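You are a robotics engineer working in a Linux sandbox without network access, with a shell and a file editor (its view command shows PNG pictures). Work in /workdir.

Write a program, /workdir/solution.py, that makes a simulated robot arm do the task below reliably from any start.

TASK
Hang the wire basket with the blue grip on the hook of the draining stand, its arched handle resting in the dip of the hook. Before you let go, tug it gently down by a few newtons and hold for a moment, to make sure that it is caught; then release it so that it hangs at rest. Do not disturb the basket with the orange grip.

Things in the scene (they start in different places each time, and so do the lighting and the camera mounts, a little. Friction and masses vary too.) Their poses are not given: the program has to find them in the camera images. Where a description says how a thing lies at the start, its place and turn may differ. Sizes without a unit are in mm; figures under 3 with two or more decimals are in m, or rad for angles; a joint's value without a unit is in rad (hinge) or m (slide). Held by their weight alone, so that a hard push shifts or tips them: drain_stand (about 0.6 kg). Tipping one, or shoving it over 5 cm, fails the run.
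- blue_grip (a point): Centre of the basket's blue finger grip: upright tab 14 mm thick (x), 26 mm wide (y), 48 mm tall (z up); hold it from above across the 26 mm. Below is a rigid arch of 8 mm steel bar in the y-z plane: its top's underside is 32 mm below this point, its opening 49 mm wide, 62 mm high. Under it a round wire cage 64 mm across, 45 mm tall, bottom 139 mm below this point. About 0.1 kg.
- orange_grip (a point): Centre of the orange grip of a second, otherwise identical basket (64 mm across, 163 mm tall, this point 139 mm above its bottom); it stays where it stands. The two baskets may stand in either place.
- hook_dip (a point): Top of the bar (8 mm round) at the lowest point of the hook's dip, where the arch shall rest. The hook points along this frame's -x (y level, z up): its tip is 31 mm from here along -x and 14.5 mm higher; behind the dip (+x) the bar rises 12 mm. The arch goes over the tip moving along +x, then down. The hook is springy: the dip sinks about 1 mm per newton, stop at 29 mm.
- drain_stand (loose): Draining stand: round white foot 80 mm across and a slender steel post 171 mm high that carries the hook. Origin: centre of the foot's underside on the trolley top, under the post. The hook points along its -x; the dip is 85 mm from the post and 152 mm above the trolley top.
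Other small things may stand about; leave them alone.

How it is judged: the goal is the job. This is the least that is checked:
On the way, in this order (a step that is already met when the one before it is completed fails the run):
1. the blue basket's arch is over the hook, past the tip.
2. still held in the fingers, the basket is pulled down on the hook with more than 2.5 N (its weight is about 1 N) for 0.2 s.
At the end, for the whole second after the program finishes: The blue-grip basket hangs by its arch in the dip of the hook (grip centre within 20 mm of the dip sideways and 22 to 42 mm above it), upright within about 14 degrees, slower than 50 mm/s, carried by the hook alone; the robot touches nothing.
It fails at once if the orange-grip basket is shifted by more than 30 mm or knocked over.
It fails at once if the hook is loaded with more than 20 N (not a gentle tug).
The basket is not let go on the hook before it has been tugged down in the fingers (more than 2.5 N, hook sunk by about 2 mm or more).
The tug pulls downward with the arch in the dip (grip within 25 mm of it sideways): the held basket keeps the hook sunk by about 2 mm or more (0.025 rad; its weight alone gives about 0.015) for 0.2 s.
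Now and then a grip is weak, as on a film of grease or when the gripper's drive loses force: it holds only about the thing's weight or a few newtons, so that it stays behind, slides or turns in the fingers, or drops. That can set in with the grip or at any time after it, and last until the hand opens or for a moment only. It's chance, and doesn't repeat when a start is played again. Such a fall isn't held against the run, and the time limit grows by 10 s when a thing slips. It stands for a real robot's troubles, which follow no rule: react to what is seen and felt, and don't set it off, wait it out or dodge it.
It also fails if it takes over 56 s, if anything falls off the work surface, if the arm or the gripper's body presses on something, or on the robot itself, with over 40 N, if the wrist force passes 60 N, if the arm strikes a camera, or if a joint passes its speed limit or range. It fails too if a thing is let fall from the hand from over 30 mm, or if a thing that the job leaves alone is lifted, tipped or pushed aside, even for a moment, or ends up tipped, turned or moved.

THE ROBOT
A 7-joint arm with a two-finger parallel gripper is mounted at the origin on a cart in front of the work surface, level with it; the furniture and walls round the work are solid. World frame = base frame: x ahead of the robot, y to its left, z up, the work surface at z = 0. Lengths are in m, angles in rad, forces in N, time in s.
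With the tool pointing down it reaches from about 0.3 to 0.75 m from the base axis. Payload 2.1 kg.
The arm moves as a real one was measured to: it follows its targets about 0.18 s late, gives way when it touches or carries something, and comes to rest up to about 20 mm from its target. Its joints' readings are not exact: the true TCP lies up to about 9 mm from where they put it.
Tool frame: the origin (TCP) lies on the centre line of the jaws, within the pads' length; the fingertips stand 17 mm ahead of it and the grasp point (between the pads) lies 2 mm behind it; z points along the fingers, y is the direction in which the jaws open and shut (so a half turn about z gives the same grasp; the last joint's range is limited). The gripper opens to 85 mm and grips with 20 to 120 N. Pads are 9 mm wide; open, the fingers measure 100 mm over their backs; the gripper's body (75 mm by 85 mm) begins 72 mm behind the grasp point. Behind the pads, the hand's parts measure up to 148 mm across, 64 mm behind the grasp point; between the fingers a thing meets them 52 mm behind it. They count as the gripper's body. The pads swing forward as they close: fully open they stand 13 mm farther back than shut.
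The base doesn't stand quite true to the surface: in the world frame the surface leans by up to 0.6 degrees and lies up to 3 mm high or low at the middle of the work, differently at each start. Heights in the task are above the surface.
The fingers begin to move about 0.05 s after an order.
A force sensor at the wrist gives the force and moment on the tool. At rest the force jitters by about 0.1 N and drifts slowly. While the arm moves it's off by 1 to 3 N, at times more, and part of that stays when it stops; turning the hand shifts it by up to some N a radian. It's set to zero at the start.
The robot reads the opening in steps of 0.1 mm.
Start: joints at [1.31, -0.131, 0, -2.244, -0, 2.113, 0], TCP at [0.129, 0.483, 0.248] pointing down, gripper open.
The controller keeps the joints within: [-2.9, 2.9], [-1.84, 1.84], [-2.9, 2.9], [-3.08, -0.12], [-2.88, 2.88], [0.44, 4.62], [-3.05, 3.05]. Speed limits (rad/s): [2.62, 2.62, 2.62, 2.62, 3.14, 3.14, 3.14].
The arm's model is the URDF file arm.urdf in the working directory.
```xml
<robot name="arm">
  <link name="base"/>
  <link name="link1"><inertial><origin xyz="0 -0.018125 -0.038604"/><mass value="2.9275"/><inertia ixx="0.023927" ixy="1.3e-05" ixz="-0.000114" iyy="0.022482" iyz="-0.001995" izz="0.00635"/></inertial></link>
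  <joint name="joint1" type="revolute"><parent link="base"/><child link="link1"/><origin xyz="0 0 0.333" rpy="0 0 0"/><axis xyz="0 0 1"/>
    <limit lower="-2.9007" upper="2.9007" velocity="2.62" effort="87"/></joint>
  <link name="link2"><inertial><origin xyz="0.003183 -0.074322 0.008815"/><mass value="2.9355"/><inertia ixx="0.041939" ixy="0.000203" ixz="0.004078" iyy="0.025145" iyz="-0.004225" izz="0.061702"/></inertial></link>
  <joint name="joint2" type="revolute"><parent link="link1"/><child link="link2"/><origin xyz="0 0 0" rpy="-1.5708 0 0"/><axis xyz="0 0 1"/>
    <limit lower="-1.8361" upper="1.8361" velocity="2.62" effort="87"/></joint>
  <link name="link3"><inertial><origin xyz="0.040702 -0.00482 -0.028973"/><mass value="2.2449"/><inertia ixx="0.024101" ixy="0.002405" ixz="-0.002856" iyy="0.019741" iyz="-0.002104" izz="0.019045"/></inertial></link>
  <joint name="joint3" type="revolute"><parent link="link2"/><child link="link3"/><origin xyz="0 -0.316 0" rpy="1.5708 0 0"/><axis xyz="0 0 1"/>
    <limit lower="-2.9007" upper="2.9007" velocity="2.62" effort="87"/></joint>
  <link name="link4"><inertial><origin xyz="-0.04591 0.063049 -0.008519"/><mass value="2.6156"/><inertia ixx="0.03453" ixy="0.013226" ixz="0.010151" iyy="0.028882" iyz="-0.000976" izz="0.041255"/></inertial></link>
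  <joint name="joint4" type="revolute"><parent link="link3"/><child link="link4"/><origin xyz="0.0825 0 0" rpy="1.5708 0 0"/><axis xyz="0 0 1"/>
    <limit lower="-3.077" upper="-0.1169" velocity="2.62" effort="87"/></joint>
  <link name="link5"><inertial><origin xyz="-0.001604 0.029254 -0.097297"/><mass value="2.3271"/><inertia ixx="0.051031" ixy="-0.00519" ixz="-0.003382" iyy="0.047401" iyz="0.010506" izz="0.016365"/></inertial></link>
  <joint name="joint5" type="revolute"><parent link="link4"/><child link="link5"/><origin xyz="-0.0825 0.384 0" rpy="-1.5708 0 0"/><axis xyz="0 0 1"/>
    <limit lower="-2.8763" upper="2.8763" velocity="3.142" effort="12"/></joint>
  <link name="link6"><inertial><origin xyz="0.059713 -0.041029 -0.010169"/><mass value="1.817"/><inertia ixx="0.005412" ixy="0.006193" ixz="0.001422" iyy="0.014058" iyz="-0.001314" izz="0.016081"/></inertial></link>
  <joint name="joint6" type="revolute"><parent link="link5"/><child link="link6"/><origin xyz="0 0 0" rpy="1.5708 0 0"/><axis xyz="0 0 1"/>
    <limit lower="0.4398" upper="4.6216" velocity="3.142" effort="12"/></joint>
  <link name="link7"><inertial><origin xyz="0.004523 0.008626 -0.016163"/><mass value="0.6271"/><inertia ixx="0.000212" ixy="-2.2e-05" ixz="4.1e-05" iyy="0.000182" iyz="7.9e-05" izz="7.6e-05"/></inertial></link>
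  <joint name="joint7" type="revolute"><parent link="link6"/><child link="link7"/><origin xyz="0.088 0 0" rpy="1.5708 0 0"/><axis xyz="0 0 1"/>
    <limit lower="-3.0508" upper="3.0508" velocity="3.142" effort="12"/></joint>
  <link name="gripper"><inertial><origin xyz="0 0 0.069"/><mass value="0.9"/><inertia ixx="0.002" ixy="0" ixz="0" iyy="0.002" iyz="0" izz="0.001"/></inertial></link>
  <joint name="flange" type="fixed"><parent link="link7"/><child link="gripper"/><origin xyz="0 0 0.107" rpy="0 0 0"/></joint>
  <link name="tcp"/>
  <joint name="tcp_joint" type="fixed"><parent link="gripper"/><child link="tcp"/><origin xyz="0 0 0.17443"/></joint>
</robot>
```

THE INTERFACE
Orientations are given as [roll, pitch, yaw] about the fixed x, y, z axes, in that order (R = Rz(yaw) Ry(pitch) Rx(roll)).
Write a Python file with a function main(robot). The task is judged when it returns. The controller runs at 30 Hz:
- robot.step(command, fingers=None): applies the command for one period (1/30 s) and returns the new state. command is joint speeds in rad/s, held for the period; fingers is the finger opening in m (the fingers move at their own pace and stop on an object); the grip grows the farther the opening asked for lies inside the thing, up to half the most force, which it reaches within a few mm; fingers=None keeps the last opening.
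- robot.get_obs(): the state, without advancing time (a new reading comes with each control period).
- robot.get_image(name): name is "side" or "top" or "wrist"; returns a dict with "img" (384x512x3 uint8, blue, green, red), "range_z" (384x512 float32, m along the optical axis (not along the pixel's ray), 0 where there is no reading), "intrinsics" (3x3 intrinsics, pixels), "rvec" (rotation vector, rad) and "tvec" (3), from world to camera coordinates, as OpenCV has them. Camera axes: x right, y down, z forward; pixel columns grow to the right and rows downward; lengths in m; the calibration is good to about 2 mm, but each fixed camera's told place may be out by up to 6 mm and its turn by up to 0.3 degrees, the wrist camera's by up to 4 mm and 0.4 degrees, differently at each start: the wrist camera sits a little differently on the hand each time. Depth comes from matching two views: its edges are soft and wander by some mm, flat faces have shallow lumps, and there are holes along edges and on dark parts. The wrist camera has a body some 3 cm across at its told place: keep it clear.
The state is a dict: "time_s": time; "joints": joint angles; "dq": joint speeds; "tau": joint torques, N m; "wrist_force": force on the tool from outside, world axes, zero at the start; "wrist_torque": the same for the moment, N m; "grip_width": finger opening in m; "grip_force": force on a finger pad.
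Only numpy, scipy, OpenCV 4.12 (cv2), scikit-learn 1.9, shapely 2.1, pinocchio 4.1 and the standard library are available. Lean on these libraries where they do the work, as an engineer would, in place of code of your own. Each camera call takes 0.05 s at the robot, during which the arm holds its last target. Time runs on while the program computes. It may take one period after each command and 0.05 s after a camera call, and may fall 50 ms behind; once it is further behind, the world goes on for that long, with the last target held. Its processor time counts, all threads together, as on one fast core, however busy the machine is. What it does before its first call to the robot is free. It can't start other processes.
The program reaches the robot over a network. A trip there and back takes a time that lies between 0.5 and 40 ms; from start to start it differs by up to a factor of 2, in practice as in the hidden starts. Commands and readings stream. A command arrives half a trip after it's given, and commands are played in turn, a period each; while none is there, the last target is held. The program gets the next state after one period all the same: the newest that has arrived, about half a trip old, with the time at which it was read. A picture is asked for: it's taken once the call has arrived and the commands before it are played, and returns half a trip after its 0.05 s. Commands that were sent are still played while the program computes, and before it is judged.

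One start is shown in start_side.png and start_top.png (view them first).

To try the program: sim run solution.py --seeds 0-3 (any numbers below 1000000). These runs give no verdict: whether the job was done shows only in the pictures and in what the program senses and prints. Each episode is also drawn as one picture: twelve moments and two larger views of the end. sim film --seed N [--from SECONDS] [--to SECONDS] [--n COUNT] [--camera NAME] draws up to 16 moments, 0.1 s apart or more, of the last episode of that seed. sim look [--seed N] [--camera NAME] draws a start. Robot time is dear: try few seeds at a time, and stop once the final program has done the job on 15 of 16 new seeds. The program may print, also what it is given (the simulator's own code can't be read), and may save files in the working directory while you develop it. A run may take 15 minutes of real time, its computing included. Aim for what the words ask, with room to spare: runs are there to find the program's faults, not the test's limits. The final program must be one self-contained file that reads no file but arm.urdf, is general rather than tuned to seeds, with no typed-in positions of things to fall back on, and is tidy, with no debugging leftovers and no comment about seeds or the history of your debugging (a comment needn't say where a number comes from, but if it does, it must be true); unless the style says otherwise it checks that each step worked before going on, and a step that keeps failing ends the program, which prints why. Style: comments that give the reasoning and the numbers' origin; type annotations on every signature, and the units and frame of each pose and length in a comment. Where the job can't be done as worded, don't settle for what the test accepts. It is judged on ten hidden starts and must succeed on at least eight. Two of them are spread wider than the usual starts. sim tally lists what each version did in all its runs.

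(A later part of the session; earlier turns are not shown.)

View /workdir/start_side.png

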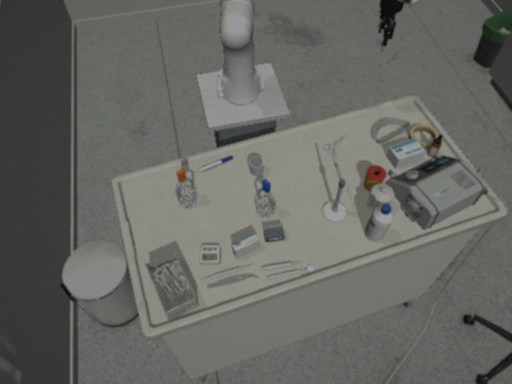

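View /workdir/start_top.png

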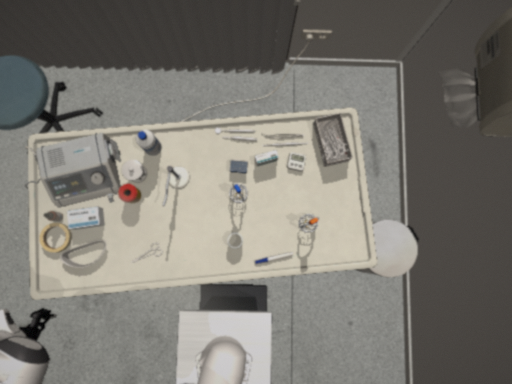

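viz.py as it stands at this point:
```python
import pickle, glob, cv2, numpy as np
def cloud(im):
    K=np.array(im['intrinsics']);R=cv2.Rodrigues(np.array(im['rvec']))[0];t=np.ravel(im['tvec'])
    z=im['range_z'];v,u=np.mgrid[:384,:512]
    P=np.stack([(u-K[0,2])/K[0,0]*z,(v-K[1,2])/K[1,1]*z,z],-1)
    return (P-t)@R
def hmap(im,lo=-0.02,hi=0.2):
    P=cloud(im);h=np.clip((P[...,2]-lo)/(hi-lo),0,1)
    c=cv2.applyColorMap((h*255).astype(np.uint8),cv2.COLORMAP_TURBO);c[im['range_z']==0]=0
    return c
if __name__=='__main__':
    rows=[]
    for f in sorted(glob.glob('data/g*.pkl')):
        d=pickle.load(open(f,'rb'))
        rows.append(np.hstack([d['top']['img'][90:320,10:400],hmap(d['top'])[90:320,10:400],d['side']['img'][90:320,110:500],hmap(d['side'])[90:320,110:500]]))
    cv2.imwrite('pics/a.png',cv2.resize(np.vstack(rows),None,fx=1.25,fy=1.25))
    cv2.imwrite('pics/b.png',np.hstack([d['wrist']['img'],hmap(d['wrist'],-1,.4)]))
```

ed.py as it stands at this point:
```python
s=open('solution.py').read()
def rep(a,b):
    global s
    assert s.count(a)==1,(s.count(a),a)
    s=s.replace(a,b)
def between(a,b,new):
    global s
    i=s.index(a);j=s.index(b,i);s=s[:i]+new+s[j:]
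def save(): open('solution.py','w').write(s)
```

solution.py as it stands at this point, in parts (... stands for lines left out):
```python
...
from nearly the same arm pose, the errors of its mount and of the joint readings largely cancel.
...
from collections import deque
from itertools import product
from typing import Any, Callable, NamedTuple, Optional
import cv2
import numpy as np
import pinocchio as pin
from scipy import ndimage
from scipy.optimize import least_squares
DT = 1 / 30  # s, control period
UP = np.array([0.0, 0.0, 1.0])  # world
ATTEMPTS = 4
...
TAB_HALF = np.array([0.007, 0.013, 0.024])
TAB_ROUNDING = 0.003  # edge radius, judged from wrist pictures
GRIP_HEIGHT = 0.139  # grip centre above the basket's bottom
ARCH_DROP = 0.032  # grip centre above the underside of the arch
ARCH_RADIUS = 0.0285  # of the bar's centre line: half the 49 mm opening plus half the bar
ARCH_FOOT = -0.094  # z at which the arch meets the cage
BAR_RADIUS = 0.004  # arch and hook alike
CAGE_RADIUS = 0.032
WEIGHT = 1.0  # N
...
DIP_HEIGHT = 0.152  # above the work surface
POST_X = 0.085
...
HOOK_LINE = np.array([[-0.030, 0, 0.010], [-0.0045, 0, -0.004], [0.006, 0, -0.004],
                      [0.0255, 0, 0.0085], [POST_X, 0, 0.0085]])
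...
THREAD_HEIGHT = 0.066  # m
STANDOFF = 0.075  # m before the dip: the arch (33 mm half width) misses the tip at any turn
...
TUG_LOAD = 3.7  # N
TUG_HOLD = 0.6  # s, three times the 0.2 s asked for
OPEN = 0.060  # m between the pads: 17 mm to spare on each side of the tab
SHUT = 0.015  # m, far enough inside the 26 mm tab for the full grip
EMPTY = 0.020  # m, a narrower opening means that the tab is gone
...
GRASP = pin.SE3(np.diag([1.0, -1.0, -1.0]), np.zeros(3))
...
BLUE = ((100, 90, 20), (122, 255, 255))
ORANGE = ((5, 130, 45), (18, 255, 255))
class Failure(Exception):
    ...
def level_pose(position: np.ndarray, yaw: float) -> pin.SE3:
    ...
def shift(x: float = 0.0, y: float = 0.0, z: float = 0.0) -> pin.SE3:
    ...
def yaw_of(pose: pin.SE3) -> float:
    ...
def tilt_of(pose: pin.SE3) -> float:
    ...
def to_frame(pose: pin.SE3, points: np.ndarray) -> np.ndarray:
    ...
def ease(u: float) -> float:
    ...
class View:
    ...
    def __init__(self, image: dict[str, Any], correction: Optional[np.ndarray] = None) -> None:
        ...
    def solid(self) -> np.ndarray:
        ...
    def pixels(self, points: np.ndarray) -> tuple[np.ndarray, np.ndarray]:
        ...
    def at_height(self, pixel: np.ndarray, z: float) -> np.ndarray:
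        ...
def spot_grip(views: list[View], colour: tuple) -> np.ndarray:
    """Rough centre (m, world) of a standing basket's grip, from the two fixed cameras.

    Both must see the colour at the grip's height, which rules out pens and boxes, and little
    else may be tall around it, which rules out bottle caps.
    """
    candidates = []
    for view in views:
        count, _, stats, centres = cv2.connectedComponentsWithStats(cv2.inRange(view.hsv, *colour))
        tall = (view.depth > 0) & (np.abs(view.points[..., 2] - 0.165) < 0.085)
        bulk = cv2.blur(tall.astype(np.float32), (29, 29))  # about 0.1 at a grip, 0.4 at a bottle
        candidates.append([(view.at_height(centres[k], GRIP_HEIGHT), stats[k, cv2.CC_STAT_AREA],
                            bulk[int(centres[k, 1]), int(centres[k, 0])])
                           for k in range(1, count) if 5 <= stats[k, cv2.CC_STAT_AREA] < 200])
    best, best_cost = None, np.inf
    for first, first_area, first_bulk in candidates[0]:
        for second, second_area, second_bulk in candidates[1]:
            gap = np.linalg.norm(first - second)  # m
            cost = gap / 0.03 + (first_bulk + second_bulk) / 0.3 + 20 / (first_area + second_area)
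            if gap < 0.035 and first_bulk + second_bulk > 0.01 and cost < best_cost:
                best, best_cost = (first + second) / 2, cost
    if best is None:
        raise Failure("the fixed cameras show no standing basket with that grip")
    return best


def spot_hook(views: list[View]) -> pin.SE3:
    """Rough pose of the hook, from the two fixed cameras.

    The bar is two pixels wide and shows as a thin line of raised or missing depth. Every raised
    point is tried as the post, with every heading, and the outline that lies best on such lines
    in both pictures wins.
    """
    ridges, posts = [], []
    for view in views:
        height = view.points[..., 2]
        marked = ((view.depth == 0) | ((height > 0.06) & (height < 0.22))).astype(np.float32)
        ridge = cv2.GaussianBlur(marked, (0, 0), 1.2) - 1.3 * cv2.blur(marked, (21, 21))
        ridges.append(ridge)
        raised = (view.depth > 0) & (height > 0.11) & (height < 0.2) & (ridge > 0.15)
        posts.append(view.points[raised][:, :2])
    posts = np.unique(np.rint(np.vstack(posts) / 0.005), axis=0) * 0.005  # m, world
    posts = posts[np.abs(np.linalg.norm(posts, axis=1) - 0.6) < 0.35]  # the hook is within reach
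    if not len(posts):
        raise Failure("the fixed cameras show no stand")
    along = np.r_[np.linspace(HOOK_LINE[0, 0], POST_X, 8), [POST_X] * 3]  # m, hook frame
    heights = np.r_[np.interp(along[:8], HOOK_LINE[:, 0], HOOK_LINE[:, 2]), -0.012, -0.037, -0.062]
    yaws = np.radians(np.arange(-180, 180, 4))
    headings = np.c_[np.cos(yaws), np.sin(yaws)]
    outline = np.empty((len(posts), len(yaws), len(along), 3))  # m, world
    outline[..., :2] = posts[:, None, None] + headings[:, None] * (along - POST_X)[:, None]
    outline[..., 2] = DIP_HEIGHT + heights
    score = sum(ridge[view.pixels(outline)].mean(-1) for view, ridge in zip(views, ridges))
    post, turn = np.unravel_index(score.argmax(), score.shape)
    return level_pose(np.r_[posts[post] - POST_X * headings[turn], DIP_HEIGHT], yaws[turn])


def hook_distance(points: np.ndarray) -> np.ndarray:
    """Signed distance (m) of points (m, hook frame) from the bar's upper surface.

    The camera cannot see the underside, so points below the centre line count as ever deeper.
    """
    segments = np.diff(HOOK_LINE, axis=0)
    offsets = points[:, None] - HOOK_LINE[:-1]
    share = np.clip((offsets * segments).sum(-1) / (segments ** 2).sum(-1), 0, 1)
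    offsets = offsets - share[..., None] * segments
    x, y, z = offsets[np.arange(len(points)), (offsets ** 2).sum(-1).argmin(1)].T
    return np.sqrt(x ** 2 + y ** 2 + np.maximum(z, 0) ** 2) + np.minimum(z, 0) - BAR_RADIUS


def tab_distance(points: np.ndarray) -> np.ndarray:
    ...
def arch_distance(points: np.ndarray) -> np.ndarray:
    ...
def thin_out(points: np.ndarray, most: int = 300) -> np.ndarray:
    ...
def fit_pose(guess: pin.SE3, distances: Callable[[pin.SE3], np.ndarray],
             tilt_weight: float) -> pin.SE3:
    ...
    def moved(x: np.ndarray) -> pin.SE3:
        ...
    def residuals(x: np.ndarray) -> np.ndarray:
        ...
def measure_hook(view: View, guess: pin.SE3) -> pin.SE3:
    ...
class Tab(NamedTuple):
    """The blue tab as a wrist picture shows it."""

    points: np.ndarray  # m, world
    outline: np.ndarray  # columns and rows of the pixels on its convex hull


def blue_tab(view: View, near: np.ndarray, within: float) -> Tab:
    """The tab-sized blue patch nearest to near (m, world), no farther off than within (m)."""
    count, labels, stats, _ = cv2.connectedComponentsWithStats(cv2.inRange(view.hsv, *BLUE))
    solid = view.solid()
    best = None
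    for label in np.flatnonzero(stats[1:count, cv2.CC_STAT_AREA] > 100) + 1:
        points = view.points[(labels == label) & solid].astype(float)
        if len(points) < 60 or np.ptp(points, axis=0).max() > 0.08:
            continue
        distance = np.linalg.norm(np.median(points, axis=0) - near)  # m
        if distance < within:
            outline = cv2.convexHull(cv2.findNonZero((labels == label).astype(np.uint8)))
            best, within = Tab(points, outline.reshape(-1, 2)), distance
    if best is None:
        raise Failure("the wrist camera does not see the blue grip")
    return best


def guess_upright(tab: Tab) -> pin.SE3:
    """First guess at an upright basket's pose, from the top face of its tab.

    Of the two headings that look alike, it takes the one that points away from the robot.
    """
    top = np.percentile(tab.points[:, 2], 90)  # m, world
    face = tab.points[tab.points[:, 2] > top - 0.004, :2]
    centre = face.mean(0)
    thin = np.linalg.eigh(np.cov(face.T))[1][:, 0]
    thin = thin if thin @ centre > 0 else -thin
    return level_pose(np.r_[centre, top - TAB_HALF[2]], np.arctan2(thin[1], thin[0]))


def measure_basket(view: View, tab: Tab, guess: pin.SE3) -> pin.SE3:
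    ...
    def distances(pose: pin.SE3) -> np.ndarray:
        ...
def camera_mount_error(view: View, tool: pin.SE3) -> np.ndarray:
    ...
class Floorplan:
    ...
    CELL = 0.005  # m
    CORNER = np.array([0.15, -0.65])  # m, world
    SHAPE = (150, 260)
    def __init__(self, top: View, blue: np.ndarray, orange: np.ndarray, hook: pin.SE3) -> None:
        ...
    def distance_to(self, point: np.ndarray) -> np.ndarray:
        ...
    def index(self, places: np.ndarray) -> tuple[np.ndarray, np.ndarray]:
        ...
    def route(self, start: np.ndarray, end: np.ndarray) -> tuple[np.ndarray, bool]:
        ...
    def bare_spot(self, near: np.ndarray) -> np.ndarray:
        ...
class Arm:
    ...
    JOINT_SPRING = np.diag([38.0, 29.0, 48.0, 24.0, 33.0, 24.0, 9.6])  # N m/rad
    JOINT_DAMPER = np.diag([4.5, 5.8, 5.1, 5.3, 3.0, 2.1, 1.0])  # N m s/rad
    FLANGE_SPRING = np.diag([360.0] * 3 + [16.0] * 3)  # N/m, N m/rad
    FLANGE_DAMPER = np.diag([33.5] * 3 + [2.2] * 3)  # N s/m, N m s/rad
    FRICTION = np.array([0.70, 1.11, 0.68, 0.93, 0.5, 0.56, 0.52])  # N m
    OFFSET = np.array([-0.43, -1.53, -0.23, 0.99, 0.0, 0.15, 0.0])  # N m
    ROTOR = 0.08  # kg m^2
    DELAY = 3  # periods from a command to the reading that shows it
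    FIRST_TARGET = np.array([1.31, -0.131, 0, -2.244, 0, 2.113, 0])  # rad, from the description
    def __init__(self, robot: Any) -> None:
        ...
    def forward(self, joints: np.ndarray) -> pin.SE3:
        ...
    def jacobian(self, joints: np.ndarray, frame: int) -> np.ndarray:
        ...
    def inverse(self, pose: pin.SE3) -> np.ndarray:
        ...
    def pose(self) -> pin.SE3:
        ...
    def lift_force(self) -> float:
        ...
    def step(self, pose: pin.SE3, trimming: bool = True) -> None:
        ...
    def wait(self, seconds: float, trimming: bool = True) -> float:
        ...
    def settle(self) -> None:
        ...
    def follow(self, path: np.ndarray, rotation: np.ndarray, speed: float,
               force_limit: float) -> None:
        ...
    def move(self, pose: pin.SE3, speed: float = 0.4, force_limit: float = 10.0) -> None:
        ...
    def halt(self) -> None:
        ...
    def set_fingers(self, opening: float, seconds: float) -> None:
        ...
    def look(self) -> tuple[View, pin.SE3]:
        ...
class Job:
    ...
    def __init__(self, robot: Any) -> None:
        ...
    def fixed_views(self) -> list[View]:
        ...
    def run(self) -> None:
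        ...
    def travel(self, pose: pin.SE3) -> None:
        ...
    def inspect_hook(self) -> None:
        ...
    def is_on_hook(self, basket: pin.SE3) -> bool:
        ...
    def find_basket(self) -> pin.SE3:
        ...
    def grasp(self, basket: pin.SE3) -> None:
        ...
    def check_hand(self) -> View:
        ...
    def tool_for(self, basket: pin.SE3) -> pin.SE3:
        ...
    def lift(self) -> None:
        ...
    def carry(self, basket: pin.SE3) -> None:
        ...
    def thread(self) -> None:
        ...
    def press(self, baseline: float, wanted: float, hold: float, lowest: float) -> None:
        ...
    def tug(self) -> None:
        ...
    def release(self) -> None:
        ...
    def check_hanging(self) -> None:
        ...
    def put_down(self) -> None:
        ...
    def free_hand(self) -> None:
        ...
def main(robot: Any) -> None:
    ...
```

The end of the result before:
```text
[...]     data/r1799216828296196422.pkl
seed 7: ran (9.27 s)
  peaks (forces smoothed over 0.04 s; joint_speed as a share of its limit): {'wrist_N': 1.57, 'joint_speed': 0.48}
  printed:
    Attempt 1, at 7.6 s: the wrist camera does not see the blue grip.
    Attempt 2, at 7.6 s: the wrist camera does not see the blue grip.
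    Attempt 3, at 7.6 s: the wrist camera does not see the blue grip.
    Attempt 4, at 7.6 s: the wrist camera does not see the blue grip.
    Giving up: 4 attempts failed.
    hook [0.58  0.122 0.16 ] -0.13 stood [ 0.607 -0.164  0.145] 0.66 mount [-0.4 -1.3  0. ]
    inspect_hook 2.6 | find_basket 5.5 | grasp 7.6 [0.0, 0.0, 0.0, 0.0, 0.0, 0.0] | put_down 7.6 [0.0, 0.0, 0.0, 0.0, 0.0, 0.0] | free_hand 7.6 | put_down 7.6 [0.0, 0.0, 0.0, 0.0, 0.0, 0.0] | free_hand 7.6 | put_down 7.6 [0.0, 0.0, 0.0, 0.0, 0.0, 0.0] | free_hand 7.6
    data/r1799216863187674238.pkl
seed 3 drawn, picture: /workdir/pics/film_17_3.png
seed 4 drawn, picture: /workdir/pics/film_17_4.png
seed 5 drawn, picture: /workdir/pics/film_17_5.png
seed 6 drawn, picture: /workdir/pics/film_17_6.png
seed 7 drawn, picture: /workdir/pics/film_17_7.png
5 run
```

```bash
cd /workdir; cat > vl.py <<'E'
import sys,glob,pickle,cv2,numpy as np
from viz import hmap
I=[]
for f in sorted(glob.glob('data/r*.pkl'))[-int(sys.argv[1]):]:
    d=pickle.load(open(f,'rb'));im=[i for i in d['ims'] if i['name']=='wrist'][-1];I.append(np.vstack([im['img'],hmap(im)]))
I+=[I[0]*0]*(-len(I)%4);cv2.imwrite('pics/b.png',np.vstack([np.hstack(I[i:i+4]) for i in range(0,len(I),4)]))
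E
python3 vl.py 5; sim film --seed 4 --from 10.6 --to 12.1 --n 16 --camera wrist
```

View /workdir/pics/b.png

```text
picture: /workdir/pics/part_0_4.png
```

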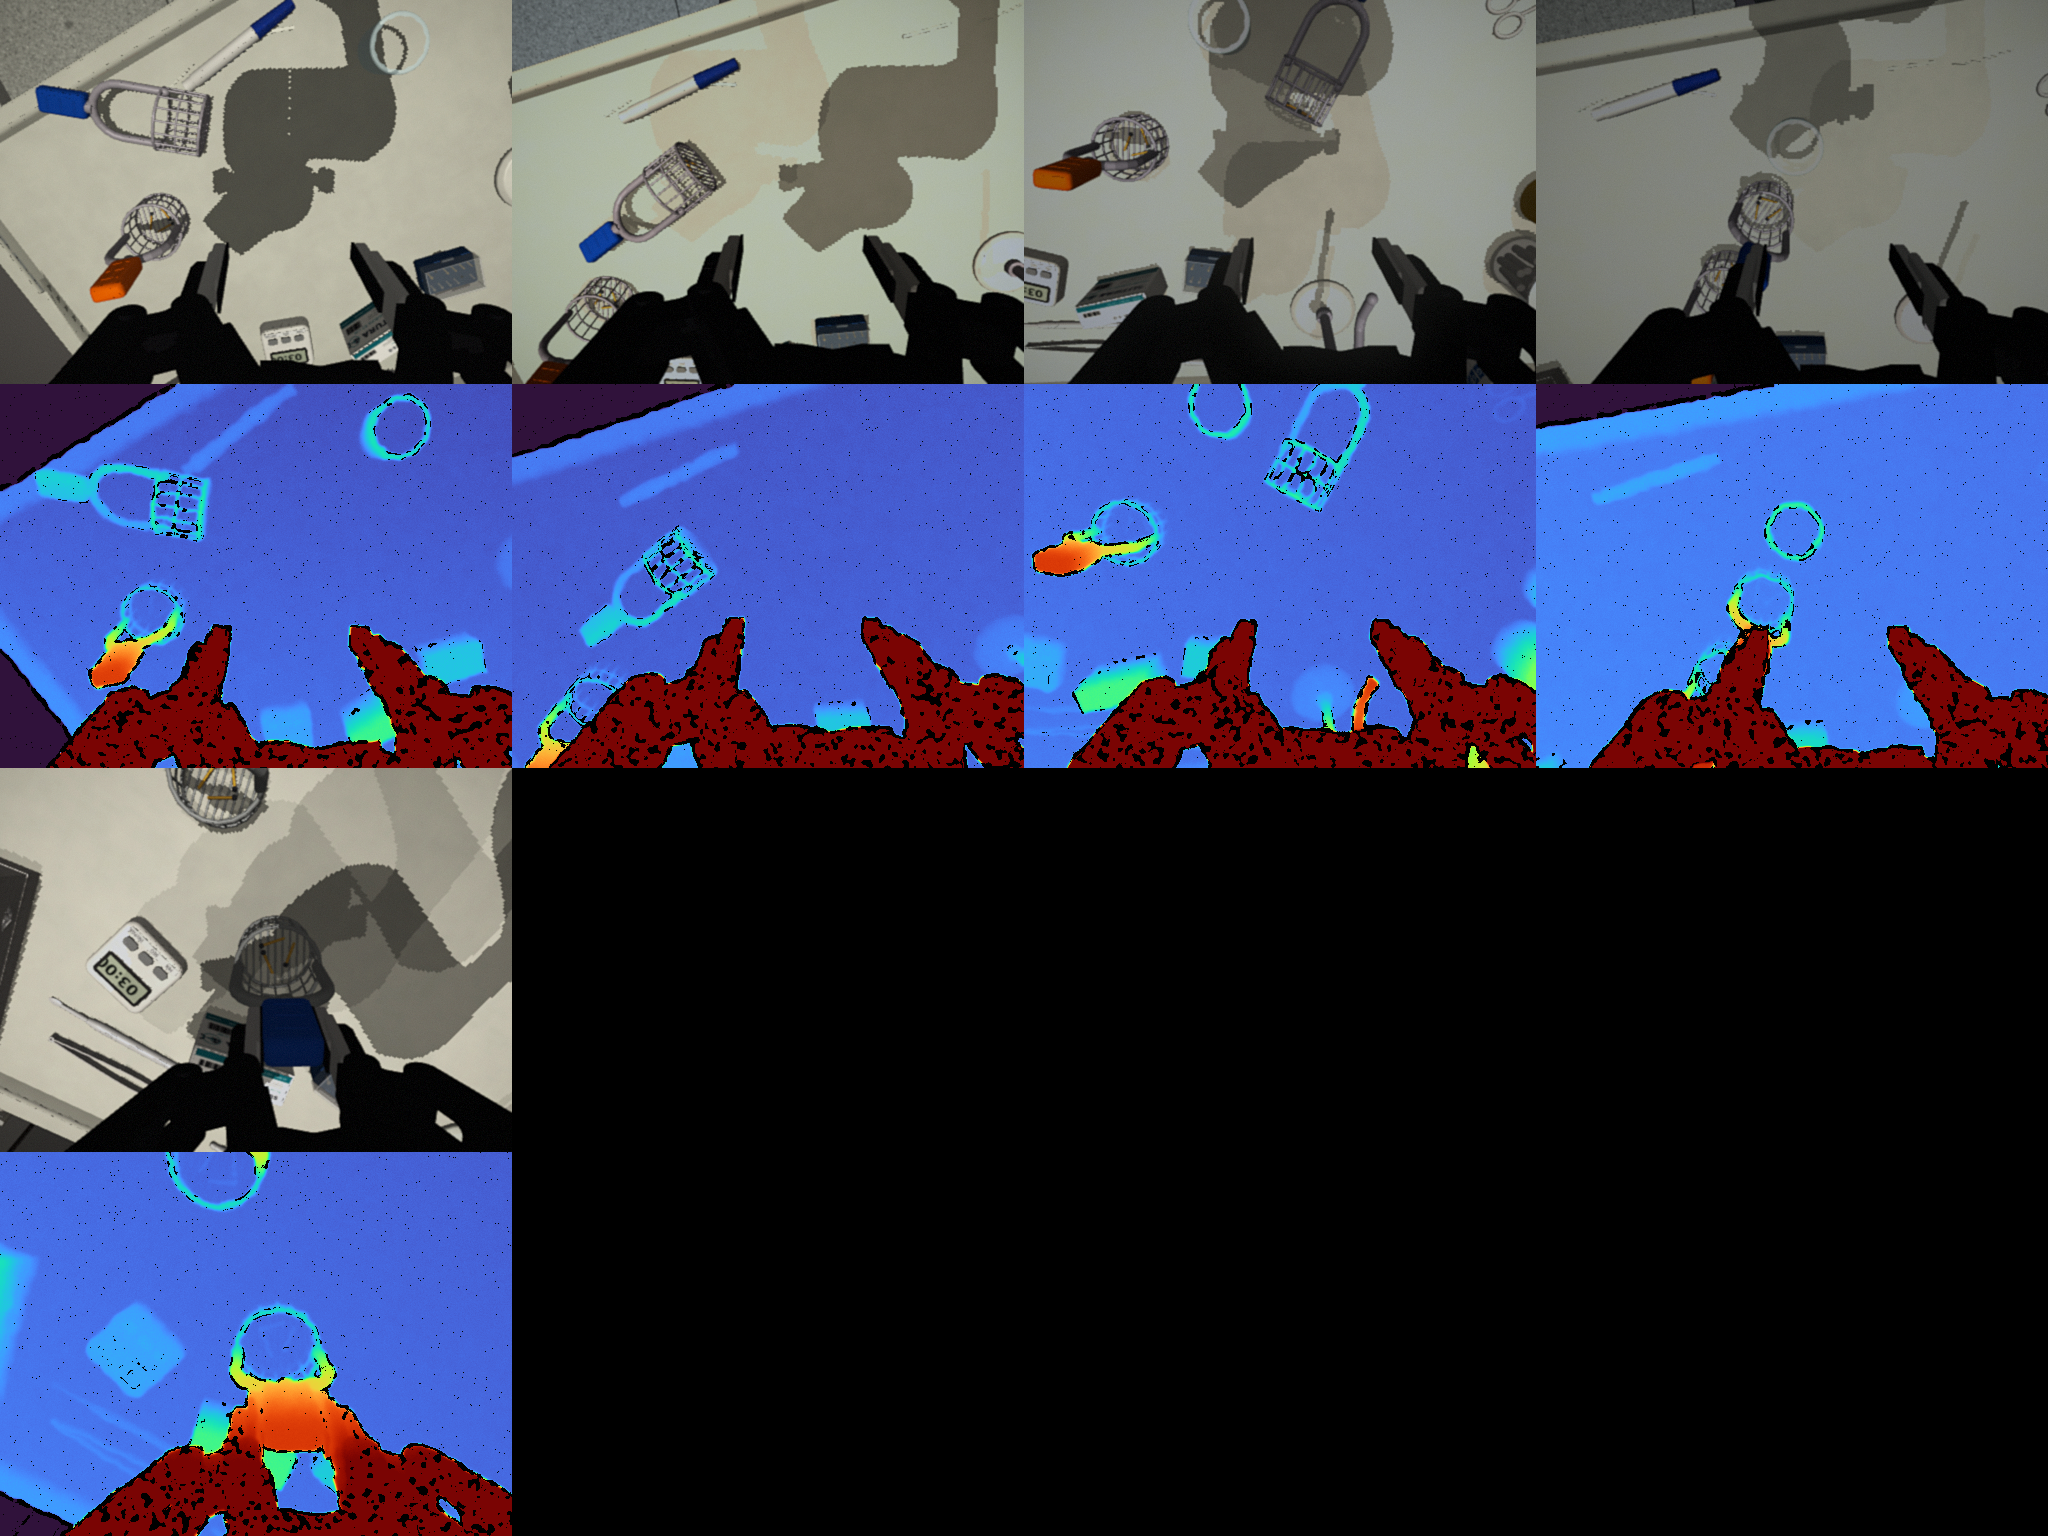

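View /workdir/pics/part_0_4.png

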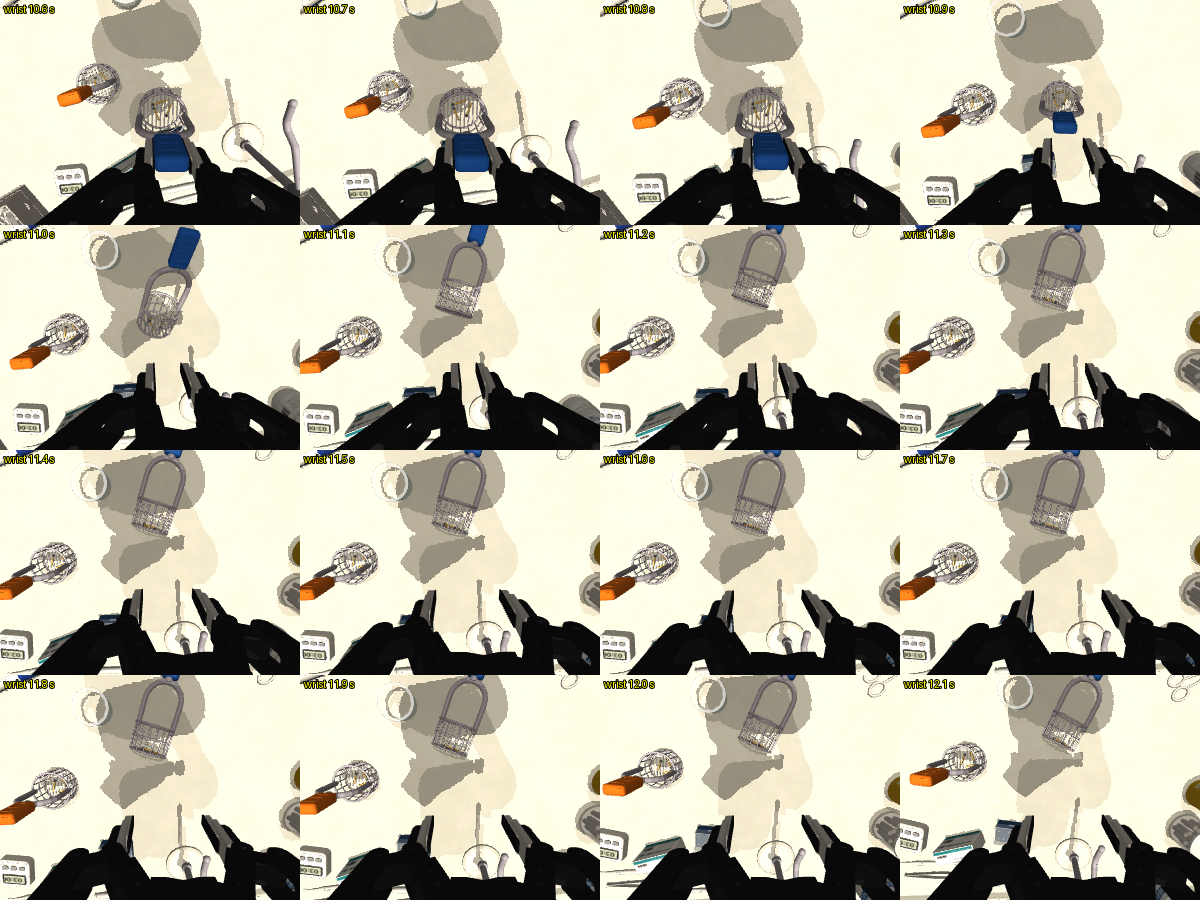

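```bash
cd /workdir; python3 - <<'E'
from ed import *
between("def blue_tab(","def guess_upright",'''def blue_tabs(view: View) -> list[Tab]:
    """Every blue patch in a wrist picture that is no larger than the tab."""
    blue = cv2.inRange(view.hsv, *BLUE) > 0
    solid = blue & view.solid()
    # Depth edges part the tab from blue things behind it, which its colour alone would not.
    count, labels, stats, _ = cv2.connectedComponentsWithStats(solid.astype(np.uint8))
    tabs = []
    for label in np.flatnonzero(stats[1:count, cv2.CC_STAT_AREA] > 80) + 1:
        left, top, width, height, _ = stats[label]
        window = np.s_[max(top - 25, 0):top + height + 25, max(left - 25, 0):left + width + 25]
        core, points = labels[window] == label, view.points[window]
        if np.ptp(points[core], axis=0).max() > 0.065:
            continue
        far = np.linalg.norm(points - np.median(points[core], axis=0), axis=-1) > 0.055
        behind = ndimage.binary_dilation(solid[window] & far, iterations=3)
        patch = ndimage.binary_propagation(core, mask=blue[window] & ~behind)
        outline = cv2.convexHull(cv2.findNonZero(patch.astype(np.uint8))).reshape(-1, 2)
        tabs.append(Tab(points[patch & solid[window]].astype(float),
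                        outline + [window[1].start, window[0].start]))
    return tabs


def blue_tab(view: View, near: np.ndarray, within: float) -> Tab:
    """The blue patch nearest to near (m, world), no farther off than within (m)."""
    tabs = blue_tabs(view)
    distances = [np.linalg.norm(np.median(tab.points, axis=0) - near) for tab in tabs]  # m
    if min(distances, default=np.inf) > within:
        raise Failure("the wrist camera does not see the blue grip")
    return tabs[int(np.argmin(distances))]


''')
save()
E
cat > off2.py <<'E'
from solution import *
import glob,pickle,time,sys
np.set_printoptions(precision=4,suppress=True)
for f in sorted(glob.glob('data/r*.pkl'))[-5:]:
    d=pickle.load(open(f,'rb'));v=View([i for i in d['ims'] if i['name']=='wrist'][-1]);t=time.process_time();T=blue_tabs(v);print(time.process_time()-t)
    for t in T: print(len(t.points),np.median(t.points,axis=0),np.ptp(t.points,axis=0),np.ptp(t.outline,axis=0))
t=T[np.argmax([len(t.points) for t in T])];b=measure_basket(v,t,guess_upright(t));print(b.translation,pin.rpy.matrixToRpy(b.rotation))
E
OMP_NUM_THREADS=1 python3 off2.py && cat solution.py harness.py > dev.py && sim run dev.py --seeds 7-16 | grep -v "peaks\|printed\|drawn"
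```

```text
0.017756227000000013
544 [ 0.3295 -0.1337  0.0133] [0.0225 0.0456 0.0156] [43 38]
1035 [ 0.3282 -0.3479  0.0409] [0.0372 0.0464 0.014 ] [53 32]
257 [ 0.6377 -0.0415  0.0148] [0.0212 0.0577 0.0223] [55 45]
0.017911886000000043
515 [ 0.329  -0.1263  0.0147] [0.0216 0.0436 0.0125] [43 29]
662 [ 0.4782 -0.2787  0.0411] [0.0347 0.0439 0.0166] [43 40]
326 [ 0.6373 -0.0391  0.0264] [0.0067 0.0546 0.0294] [49 18]
0.003465682000000081
0.011851084999999983
523 [ 0.3338 -0.1258  0.0261] [0.0203 0.0452 0.0092] [47 26]
232 [ 0.6408 -0.0202  0.0394] [0.0094 0.0444 0.0237] [41 14]
0.011278743999999952
3475 [ 0.6047 -0.1684  0.1644] [0.0217 0.024  0.0489] [63 72]
[ 0.6082 -0.1642  0.146 ] [-0.0144 -0.0155  0.6713]
seed 7: ran (23.22 s, 0.06 s of it while the program computed)
    The basket hangs: grip 0.5 mm beside and 30.6 mm above the dip, leaning 2.5 degrees.
    hook [0.58  0.122 0.16 ] -0.13 stood [ 0.607 -0.164  0.145] 0.66 mount [-0.4 -1.3  0. ]
    inspect_hook 2.6 | find_basket 5.5 | grasp 7.6 [0.1, 0.7, 0.3, -0.9, -0.8, -0.1] | lift 8.3 | carry 11.9 | thread 13.8 | tug 19.1 [-0.2, -0.1, -0.1, 0.1, -1.3, 0.2] | release 21.3 | check_hanging 21.8
    tug peak [-0.15  0.22  3.75] min grip force 58.92891456173771
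    data/r1799217155077492981.pkl
seed 8: ran (24.57 s, 0.1 s of it while the program computed)
    The basket hangs: grip 0.4 mm beside and 30.9 mm above the dip, leaning 1.9 degrees.
    hook [0.503 0.105 0.155] -0.19 stood [ 0.433 -0.245  0.143] 0.93 mount [-1.6 -2.   0. ]
    inspect_hook 2.5 | find_basket 6.3 | grasp 8.4 [0.8, 0.6, 0.2, -0.1, 0.0, 0.6] | lift 9.2 | carry 13.2 | thread 15.2 | tug 20.5 [0.8, 0.4, 0.2, -0.3, -0.1, 0.5] | release 22.7 | check_hanging 23.1
    tug peak [-0.16  0.52  3.99] min grip force 59.23612768325256
    data/r1799217192297806991.pkl
seed 9: ran (5.58 s)
    Attempt 1, at 2.6 s: the wrist camera sees no hook where it was expected.
    Attempt 2, at 3.2 s: the wrist camera sees no hook where it was expected.
    Attempt 3, at 3.7 s: the wrist camera sees no hook where it was expected.
    Attempt 4, at 4.2 s: the wrist camera sees no hook where it was expected.
    Giving up: 4 attempts failed.
    hook [-0.306  0.123  0.152] 3.0 stood [ 0.479 -0.031  0.139] 0.0 mount [0.3 1.  0. ]
    inspect_hook 2.6 | free_hand 2.6 | inspect_hook 3.2 | free_hand 3.2 | inspect_hook 3.7 | free_hand 3.7 | inspect_hook 4.2
    data/r1799217103653845203.pkl
seed 10: ran (24.42 s, 0.06 s of it while the program computed)
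    The basket hangs: grip 0.3 mm beside and 30.7 mm above the dip, leaning 1.8 degrees.
    hook [0.574 0.119 0.156] 0.06 stood [ 0.463 -0.264  0.142] 0.55 mount [-3.1 -3.2  0. ]
    inspect_hook 2.6 | find_basket 6.0 | grasp 8.1 [0.1, 0.5, -0.1, -0.3, -0.0, -0.8] | lift 8.8 | carry 13.1 | thread 15.1 | tug 20.4 [0.1, 0.4, -0.1, -0.3, 0.1, -0.2] | release 22.6 | check_hanging 23.0
    tug peak [-0.47  0.27  3.87] min grip force 58.785460309591144
    data/r1799217161038048937.pkl
seed 11: ran (24.58 s, 0.12 s of it while the program computed)
    The basket hangs: grip 0.3 mm beside and 30.6 mm above the dip, leaning 2.0 degrees.
    hook [0.601 0.114 0.153] 0.11 stood [ 0.514 -0.298  0.141] -1.57 mount [-3.2  0.7  0. ]
    inspect_hook 2.7 | find_basket 6.1 | grasp 8.3 [-0.9, 0.1, -0.5, -0.2, 0.9, -0.3] | lift 9.0 | carry 13.2 | thread 15.1 | tug 20.5 [-1.0, 0.1, -0.3, 0.1, 1.1, -0.2] | release 22.7 | check_hanging 23.1
    tug peak [-0.23  0.07  3.97] min grip force 58.712110870510514
    data/r1799217212547385355.pkl
seed 12: ran (23.02 s, 0.11 s of it while the program computed)
    The basket hangs: grip 1.2 mm beside and 30.3 mm above the dip, leaning 2.8 degrees.
    hook [0.534 0.149 0.161] -0.23 stood [ 0.487 -0.028  0.147] -1.62 mount [ 1.6 -1.   0. ]
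    inspect_hook 2.4 | find_basket 5.9 | grasp 8.1 [-0.8, 0.3, -0.7, 0.3, -1.1, -0.3] | lift 8.8 | carry 11.5 | thread 13.5 | tug 18.9 [-0.8, 0.3, -0.7, 0.0, -1.2, -0.1] | release 21.1 | check_hanging 21.6
    tug peak [-0.33  0.07  3.79] min grip force 58.79529764293693
    data/r1799217246960219966.pkl
seed 13: ran (24.62 s, 0.12 s of it while the program computed)
    The basket hangs: grip 1.0 mm beside and 30.8 mm above the dip, leaning 1.8 degrees.
    hook [0.547 0.209 0.16 ] -0.25 stood [ 0.475 -0.182  0.146] -1.57 mount [0.3 1.3 0. ]
    inspect_hook 2.4 | find_basket 6.0 | grasp 8.2 [-1.2, 0.4, -0.5, -0.1, -0.6, -0.6] | lift 8.9 | carry 13.1 | thread 15.1 | tug 20.5 [-1.3, 0.3, -0.5, -0.1, -0.8, -0.2] | release 22.7 | check_hanging 23.1
    tug peak [-0.17  0.29  3.7 ] min grip force 58.82843613624573
    data/r1799217262644936097.pkl
seed 14: ran (21.61 s, 0.05 s of it while the program computed)
    The basket hangs: grip 0.7 mm beside and 30.3 mm above the dip, leaning 2.5 degrees.
    hook [0.536 0.153 0.158] 0.08 stood [ 0.456 -0.076  0.144] 0.24 mount [-1.3  0.3  0. ]
    inspect_hook 2.4 | find_basket 4.8 | grasp 6.9 [-0.2, 0.1, -0.5, -0.6, -1.2, 0.6] | lift 7.6 | carry 10.3 | thread 12.2 | tug 17.6 [-0.1, 0.0, -0.5, -0.8, -1.2, 0.6] | release 19.8 | check_hanging 20.2
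    tug peak [-0.14 -0.03  3.86] min grip force 58.956518358136236
    data/r1799217276693497731.pkl
seed 15: ran (24.2 s, 0.05 s of it while the program computed)
    The basket hangs: grip 0.8 mm beside and 30.3 mm above the dip, leaning 2.5 degrees.
    hook [0.583 0.088 0.158] 0.03 stood [ 0.497 -0.346  0.142] -0.34 mount [ 0.7 -4.2  0. ]
    inspect_hook 2.7 | find_basket 5.5 | grasp 7.7 [-0.6, 0.3, -0.8, -0.4, -1.8, -0.2] | lift 8.4 | carry 12.9 | thread 14.8 | tug 20.1 [-0.5, 0.3, -0.7, -0.5, -1.7, -0.6] | release 22.3 | check_hanging 22.8
    tug peak [-0.12  0.15  4.01] min grip force 58.829735024337424
    data/r1799217340856195380.pkl
seed 16: ran (24.46 s, 0.05 s of it while the program computed)
    The basket hangs: grip 1.0 mm beside and 30.3 mm above the dip, leaning 2.7 degrees.
    hook [0.553 0.235 0.161] -0.21 stood [ 0.558 -0.226  0.15 ] -0.92 mount [-1.6 -1.3  0. ]
    inspect_hook 2.3 | find_basket 5.2 | grasp 7.3 [-1.3, 0.3, -0.9, 0.1, -1.9, 0.6] | lift 8.1 | carry 12.9 | thread 14.9 | tug 20.3 [-1.2, 0.4, -0.9, -0.1, -1.7, 0.8] | release 22.5 | check_hanging 23.0
    tug peak [-0.29  0.32  3.97] min grip force 58.811971623022124
    data/r1799217352441564633.pkl
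10 run
```

```bash
cd /workdir; sim tally; python3 - <<'E'
from ed import *
between("def spot_hook(","def hook_distance",'''def spot_hooks(views: list[View]) -> list[pin.SE3]:
    """Rough poses that the hook may have, the likeliest first, from the two fixed cameras.

    The bar is two pixels wide and shows as a thin line of raised or missing depth. Every raised
    point is tried as the post, with every heading. The outline must lie on such lines in both
    pictures, and the foot must lie on the work surface.
    """
    ridges, posts = [], []
    for view in views:
        height = view.points[..., 2]
        marked = ((view.depth == 0) | ((height > 0.06) & (height < 0.22))).astype(np.float32)
        ridge = cv2.GaussianBlur(marked, (0, 0), 1.2) - 1.3 * cv2.blur(marked, (21, 21))
        ridges.append(ridge)
        raised = (view.depth > 0) & (height > 0.11) & (height < 0.2) & (ridge > 0.15)
        posts.append(view.points[raised][:, :2])
    posts = np.unique(np.rint(np.vstack(posts) / 0.005), axis=0) * 0.005  # m, world
    posts = posts[(posts[:, 0] > 0.2) & (np.linalg.norm(posts, axis=1) < 0.95)]  # ahead, in reach
    if not len(posts):
        raise Failure("the fixed cameras show no stand")
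    along = np.r_[np.linspace(HOOK_LINE[0, 0], POST_X, 8), [POST_X] * 3]  # m, hook frame
    heights = np.r_[np.interp(along[:8], HOOK_LINE[:, 0], HOOK_LINE[:, 2]), -0.012, -0.037, -0.062]
    yaws = np.radians(np.arange(-180, 180, 4))
    headings = np.c_[np.cos(yaws), np.sin(yaws)]
    outline = np.empty((len(posts), len(yaws), len(along), 3))  # m, world
    outline[..., :2] = posts[:, None, None] + headings[:, None] * (along - POST_X)[:, None]
    outline[..., 2] = DIP_HEIGHT + heights
    score = sum(ridge[view.pixels(outline)].mean(-1) for view, ridge in zip(views, ridges))
    foot = np.pad(posts[:, None] + 0.035 * headings[::5], ((0, 0), (0, 0), (0, 1)))  # m, world
    for view in views:
        score += 0.3 * (np.abs(view.points[view.pixels(foot)][..., 2]) < 0.03).mean(1)[:, None]
    hooks = []
    while len(hooks) < 3 and score.max() > -np.inf:
        post, turn = np.unravel_index(score.argmax(), score.shape)
        dip = np.r_[posts[post] - POST_X * headings[turn], DIP_HEIGHT]  # m, world
        hooks.append(level_pose(dip, yaws[turn]))
        score[np.linalg.norm(posts - posts[post], axis=1) < 0.04] = -np.inf
    return hooks


''')
save()
E
cat > off3.py <<'E'
src=open('solution.py').read().replace("hooks.append(level_pose(dip, yaws[turn]))","hooks.append((dip[:2].round(3),yaws[turn].round(2),score.max().round(2)))").replace("            if gap < 0.035 and","            if gap<.035: CS.append((round(float(cost),2),first[:2].round(2).tolist()))\n            if gap < 0.035 and")
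exec(src)
import glob,pickle
for f in sorted(glob.glob('data/r*.pkl')):
    d=pickle.load(open(f,'rb'));V=[View(i) for i in d['ims'] if i['name']!='wrist'][:2]
    H=spot_hooks(V);h=d['hook'];print(h[:2,3].round(3),round(np.arctan2(h[1,0],h[0,0]),2),'|',*[x for k in H for x in k],end=' ')
    for c in BLUE,ORANGE:
        CS=[];spot_grip(V,c);print([c[0] for c in sorted(CS)[:2]],end=' ')
    print()
E
python3 off3.py
```

```text
version 1, grab.py: 6 runs, on seeds 0-5; peak wrist force 0 N, highest fall 0 mm, largest shift of a thing to be left alone 0 mm
version 2, ex1.py: 3 runs, on seeds 0-2; peak wrist force 1 N, highest fall 0 mm, largest shift of a thing to be left alone 0 mm
version 3, dev.py: 3 runs, on seeds 0-2; peak wrist force 3 N, highest fall 0 mm, largest shift of a thing to be left alone 0 mm
version 4, dev.py: 5 runs, on seeds 3-7; peak wrist force 3 N, highest fall 62 mm, largest shift of a thing to be left alone 23 mm
version 5, dev.py: 10 runs, on seeds 7-16; peak wrist force 3 N, highest fall 0 mm, largest shift of a thing to be left alone 0 mm
The program as it stands hasn't run.
[0.598 0.187] -0.07 | [0.586 0.197] -0.14 1.41 [ 0.505 -0.05 ] -3.14 1.14 [ 0.562 -0.253] 2.86 1.0 [0.81, 3.2] [0.74] 
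[0.496 0.055] -0.04 | [0.5  0.06] 0.0 1.72 [0.56  0.059] 3.07 1.51 [ 0.411 -0.265] -1.47 1.18 [0.87, 3.25] [0.73] 
[0.589 0.067] 0.23 | [0.587 0.077] 0.21 1.56 [0.653 0.093] -2.93 1.37 [ 0.534 -0.199] -1.26 0.98 [1.01, 4.31] [0.91] 
[0.498 0.086] -0.01 | [0.495 0.091] -0.07 1.59 [ 0.394 -0.301] 1.26 1.09 [ 0.539 -0.275] -2.51 1.05 [0.88, 2.77] [0.74] 
[0.513 0.174] -0.05 | [0.515 0.176] -0.07 1.61 [ 0.505 -0.144] 2.79 1.22 [0.475 0.18 ] 0.0 1.2 [0.81, 3.58] [0.74, 3.0] 
[0.623 0.1  ] -0.02 | [0.61  0.106] -0.07 1.51 [0.693 0.092] 2.93 1.19 [ 0.495 -0.041] -1.4 1.0 [1.2, 3.14] [1.2] 
[0.537 0.147] -0.29 | [0.532 0.153] -0.21 1.56 [0.585 0.141] 2.79 1.38 [0.638 0.12 ] 2.72 1.25 [0.88, 2.78] [0.91] 
[0.58  0.122] -0.13 | [0.577 0.128] -0.21 1.62 [0.675 0.101] 2.79 1.28 [ 0.493 -0.196] -1.19 1.01 [0.72, 3.75] [0.65] 
[-0.306  0.123] 3.0 | [0.633 0.118] -0.28 1.52 [ 0.565 -0.035] -3.14 1.05 [ 0.537 -0.205] -0.98 1.04 [1.42, 3.11] [0.9, 1.05] 
[0.58  0.122] -0.13 | [0.577 0.128] -0.21 1.62 [0.675 0.101] 2.79 1.28 [ 0.493 -0.196] -1.19 1.01 [0.72, 3.75] [0.65] 
[0.574 0.119] 0.06 | [0.57  0.129] 0.07 1.62 [0.688 0.117] 2.93 1.11 [ 0.533 -0.28 ] 2.72 1.06 [1.41, 3.7] [1.39] 
[0.503 0.105] -0.19 | [0.497 0.108] -0.21 1.59 [0.587 0.082] 2.86 1.35 [ 0.509 -0.257] 3.0 1.1 [1.3, 3.02] [1.08] 
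[0.601 0.114] 0.11 | [0.596 0.118] 0.14 1.64 [0.665 0.125] -3.14 1.22 [ 0.58 -0.29] -3.14 1.17 [0.88, 2.82] [0.92] 
[0.534 0.149] -0.23 | [0.532 0.153] -0.21 1.55 [ 0.557 -0.043] 2.86 1.16 [0.487 0.163] -0.21 1.15 [0.79, 3.23] [0.86, 3.15] 
[0.547 0.209] -0.25 | [0.543 0.213] -0.28 1.47 [0.578 0.207] 2.93 1.24 [ 0.535 -0.181] 3.07 1.15 [1.3, 3.96] [1.07] 
[0.536 0.153] 0.08 | [0.53 0.16] 0.0 1.18 [ 0.519 -0.243] -1.33 1.02 [0.44  0.004] -1.4 1.02 [0.93, 3.11] [0.93] 
[0.583 0.088] 0.03 | [0.58  0.094] 0.07 1.69 [0.649 0.093] 3.0 1.09 [ 0.565 -0.141] -2.79 1.0 [0.54, 3.02] [0.67] 
[0.553 0.235] -0.21 | [0.552 0.233] -0.21 1.65 [0.648 0.205] 2.72 1.08 [ 0.488 -0.241] -1.19 1.07 [0.74, 2.87] [0.64]
```

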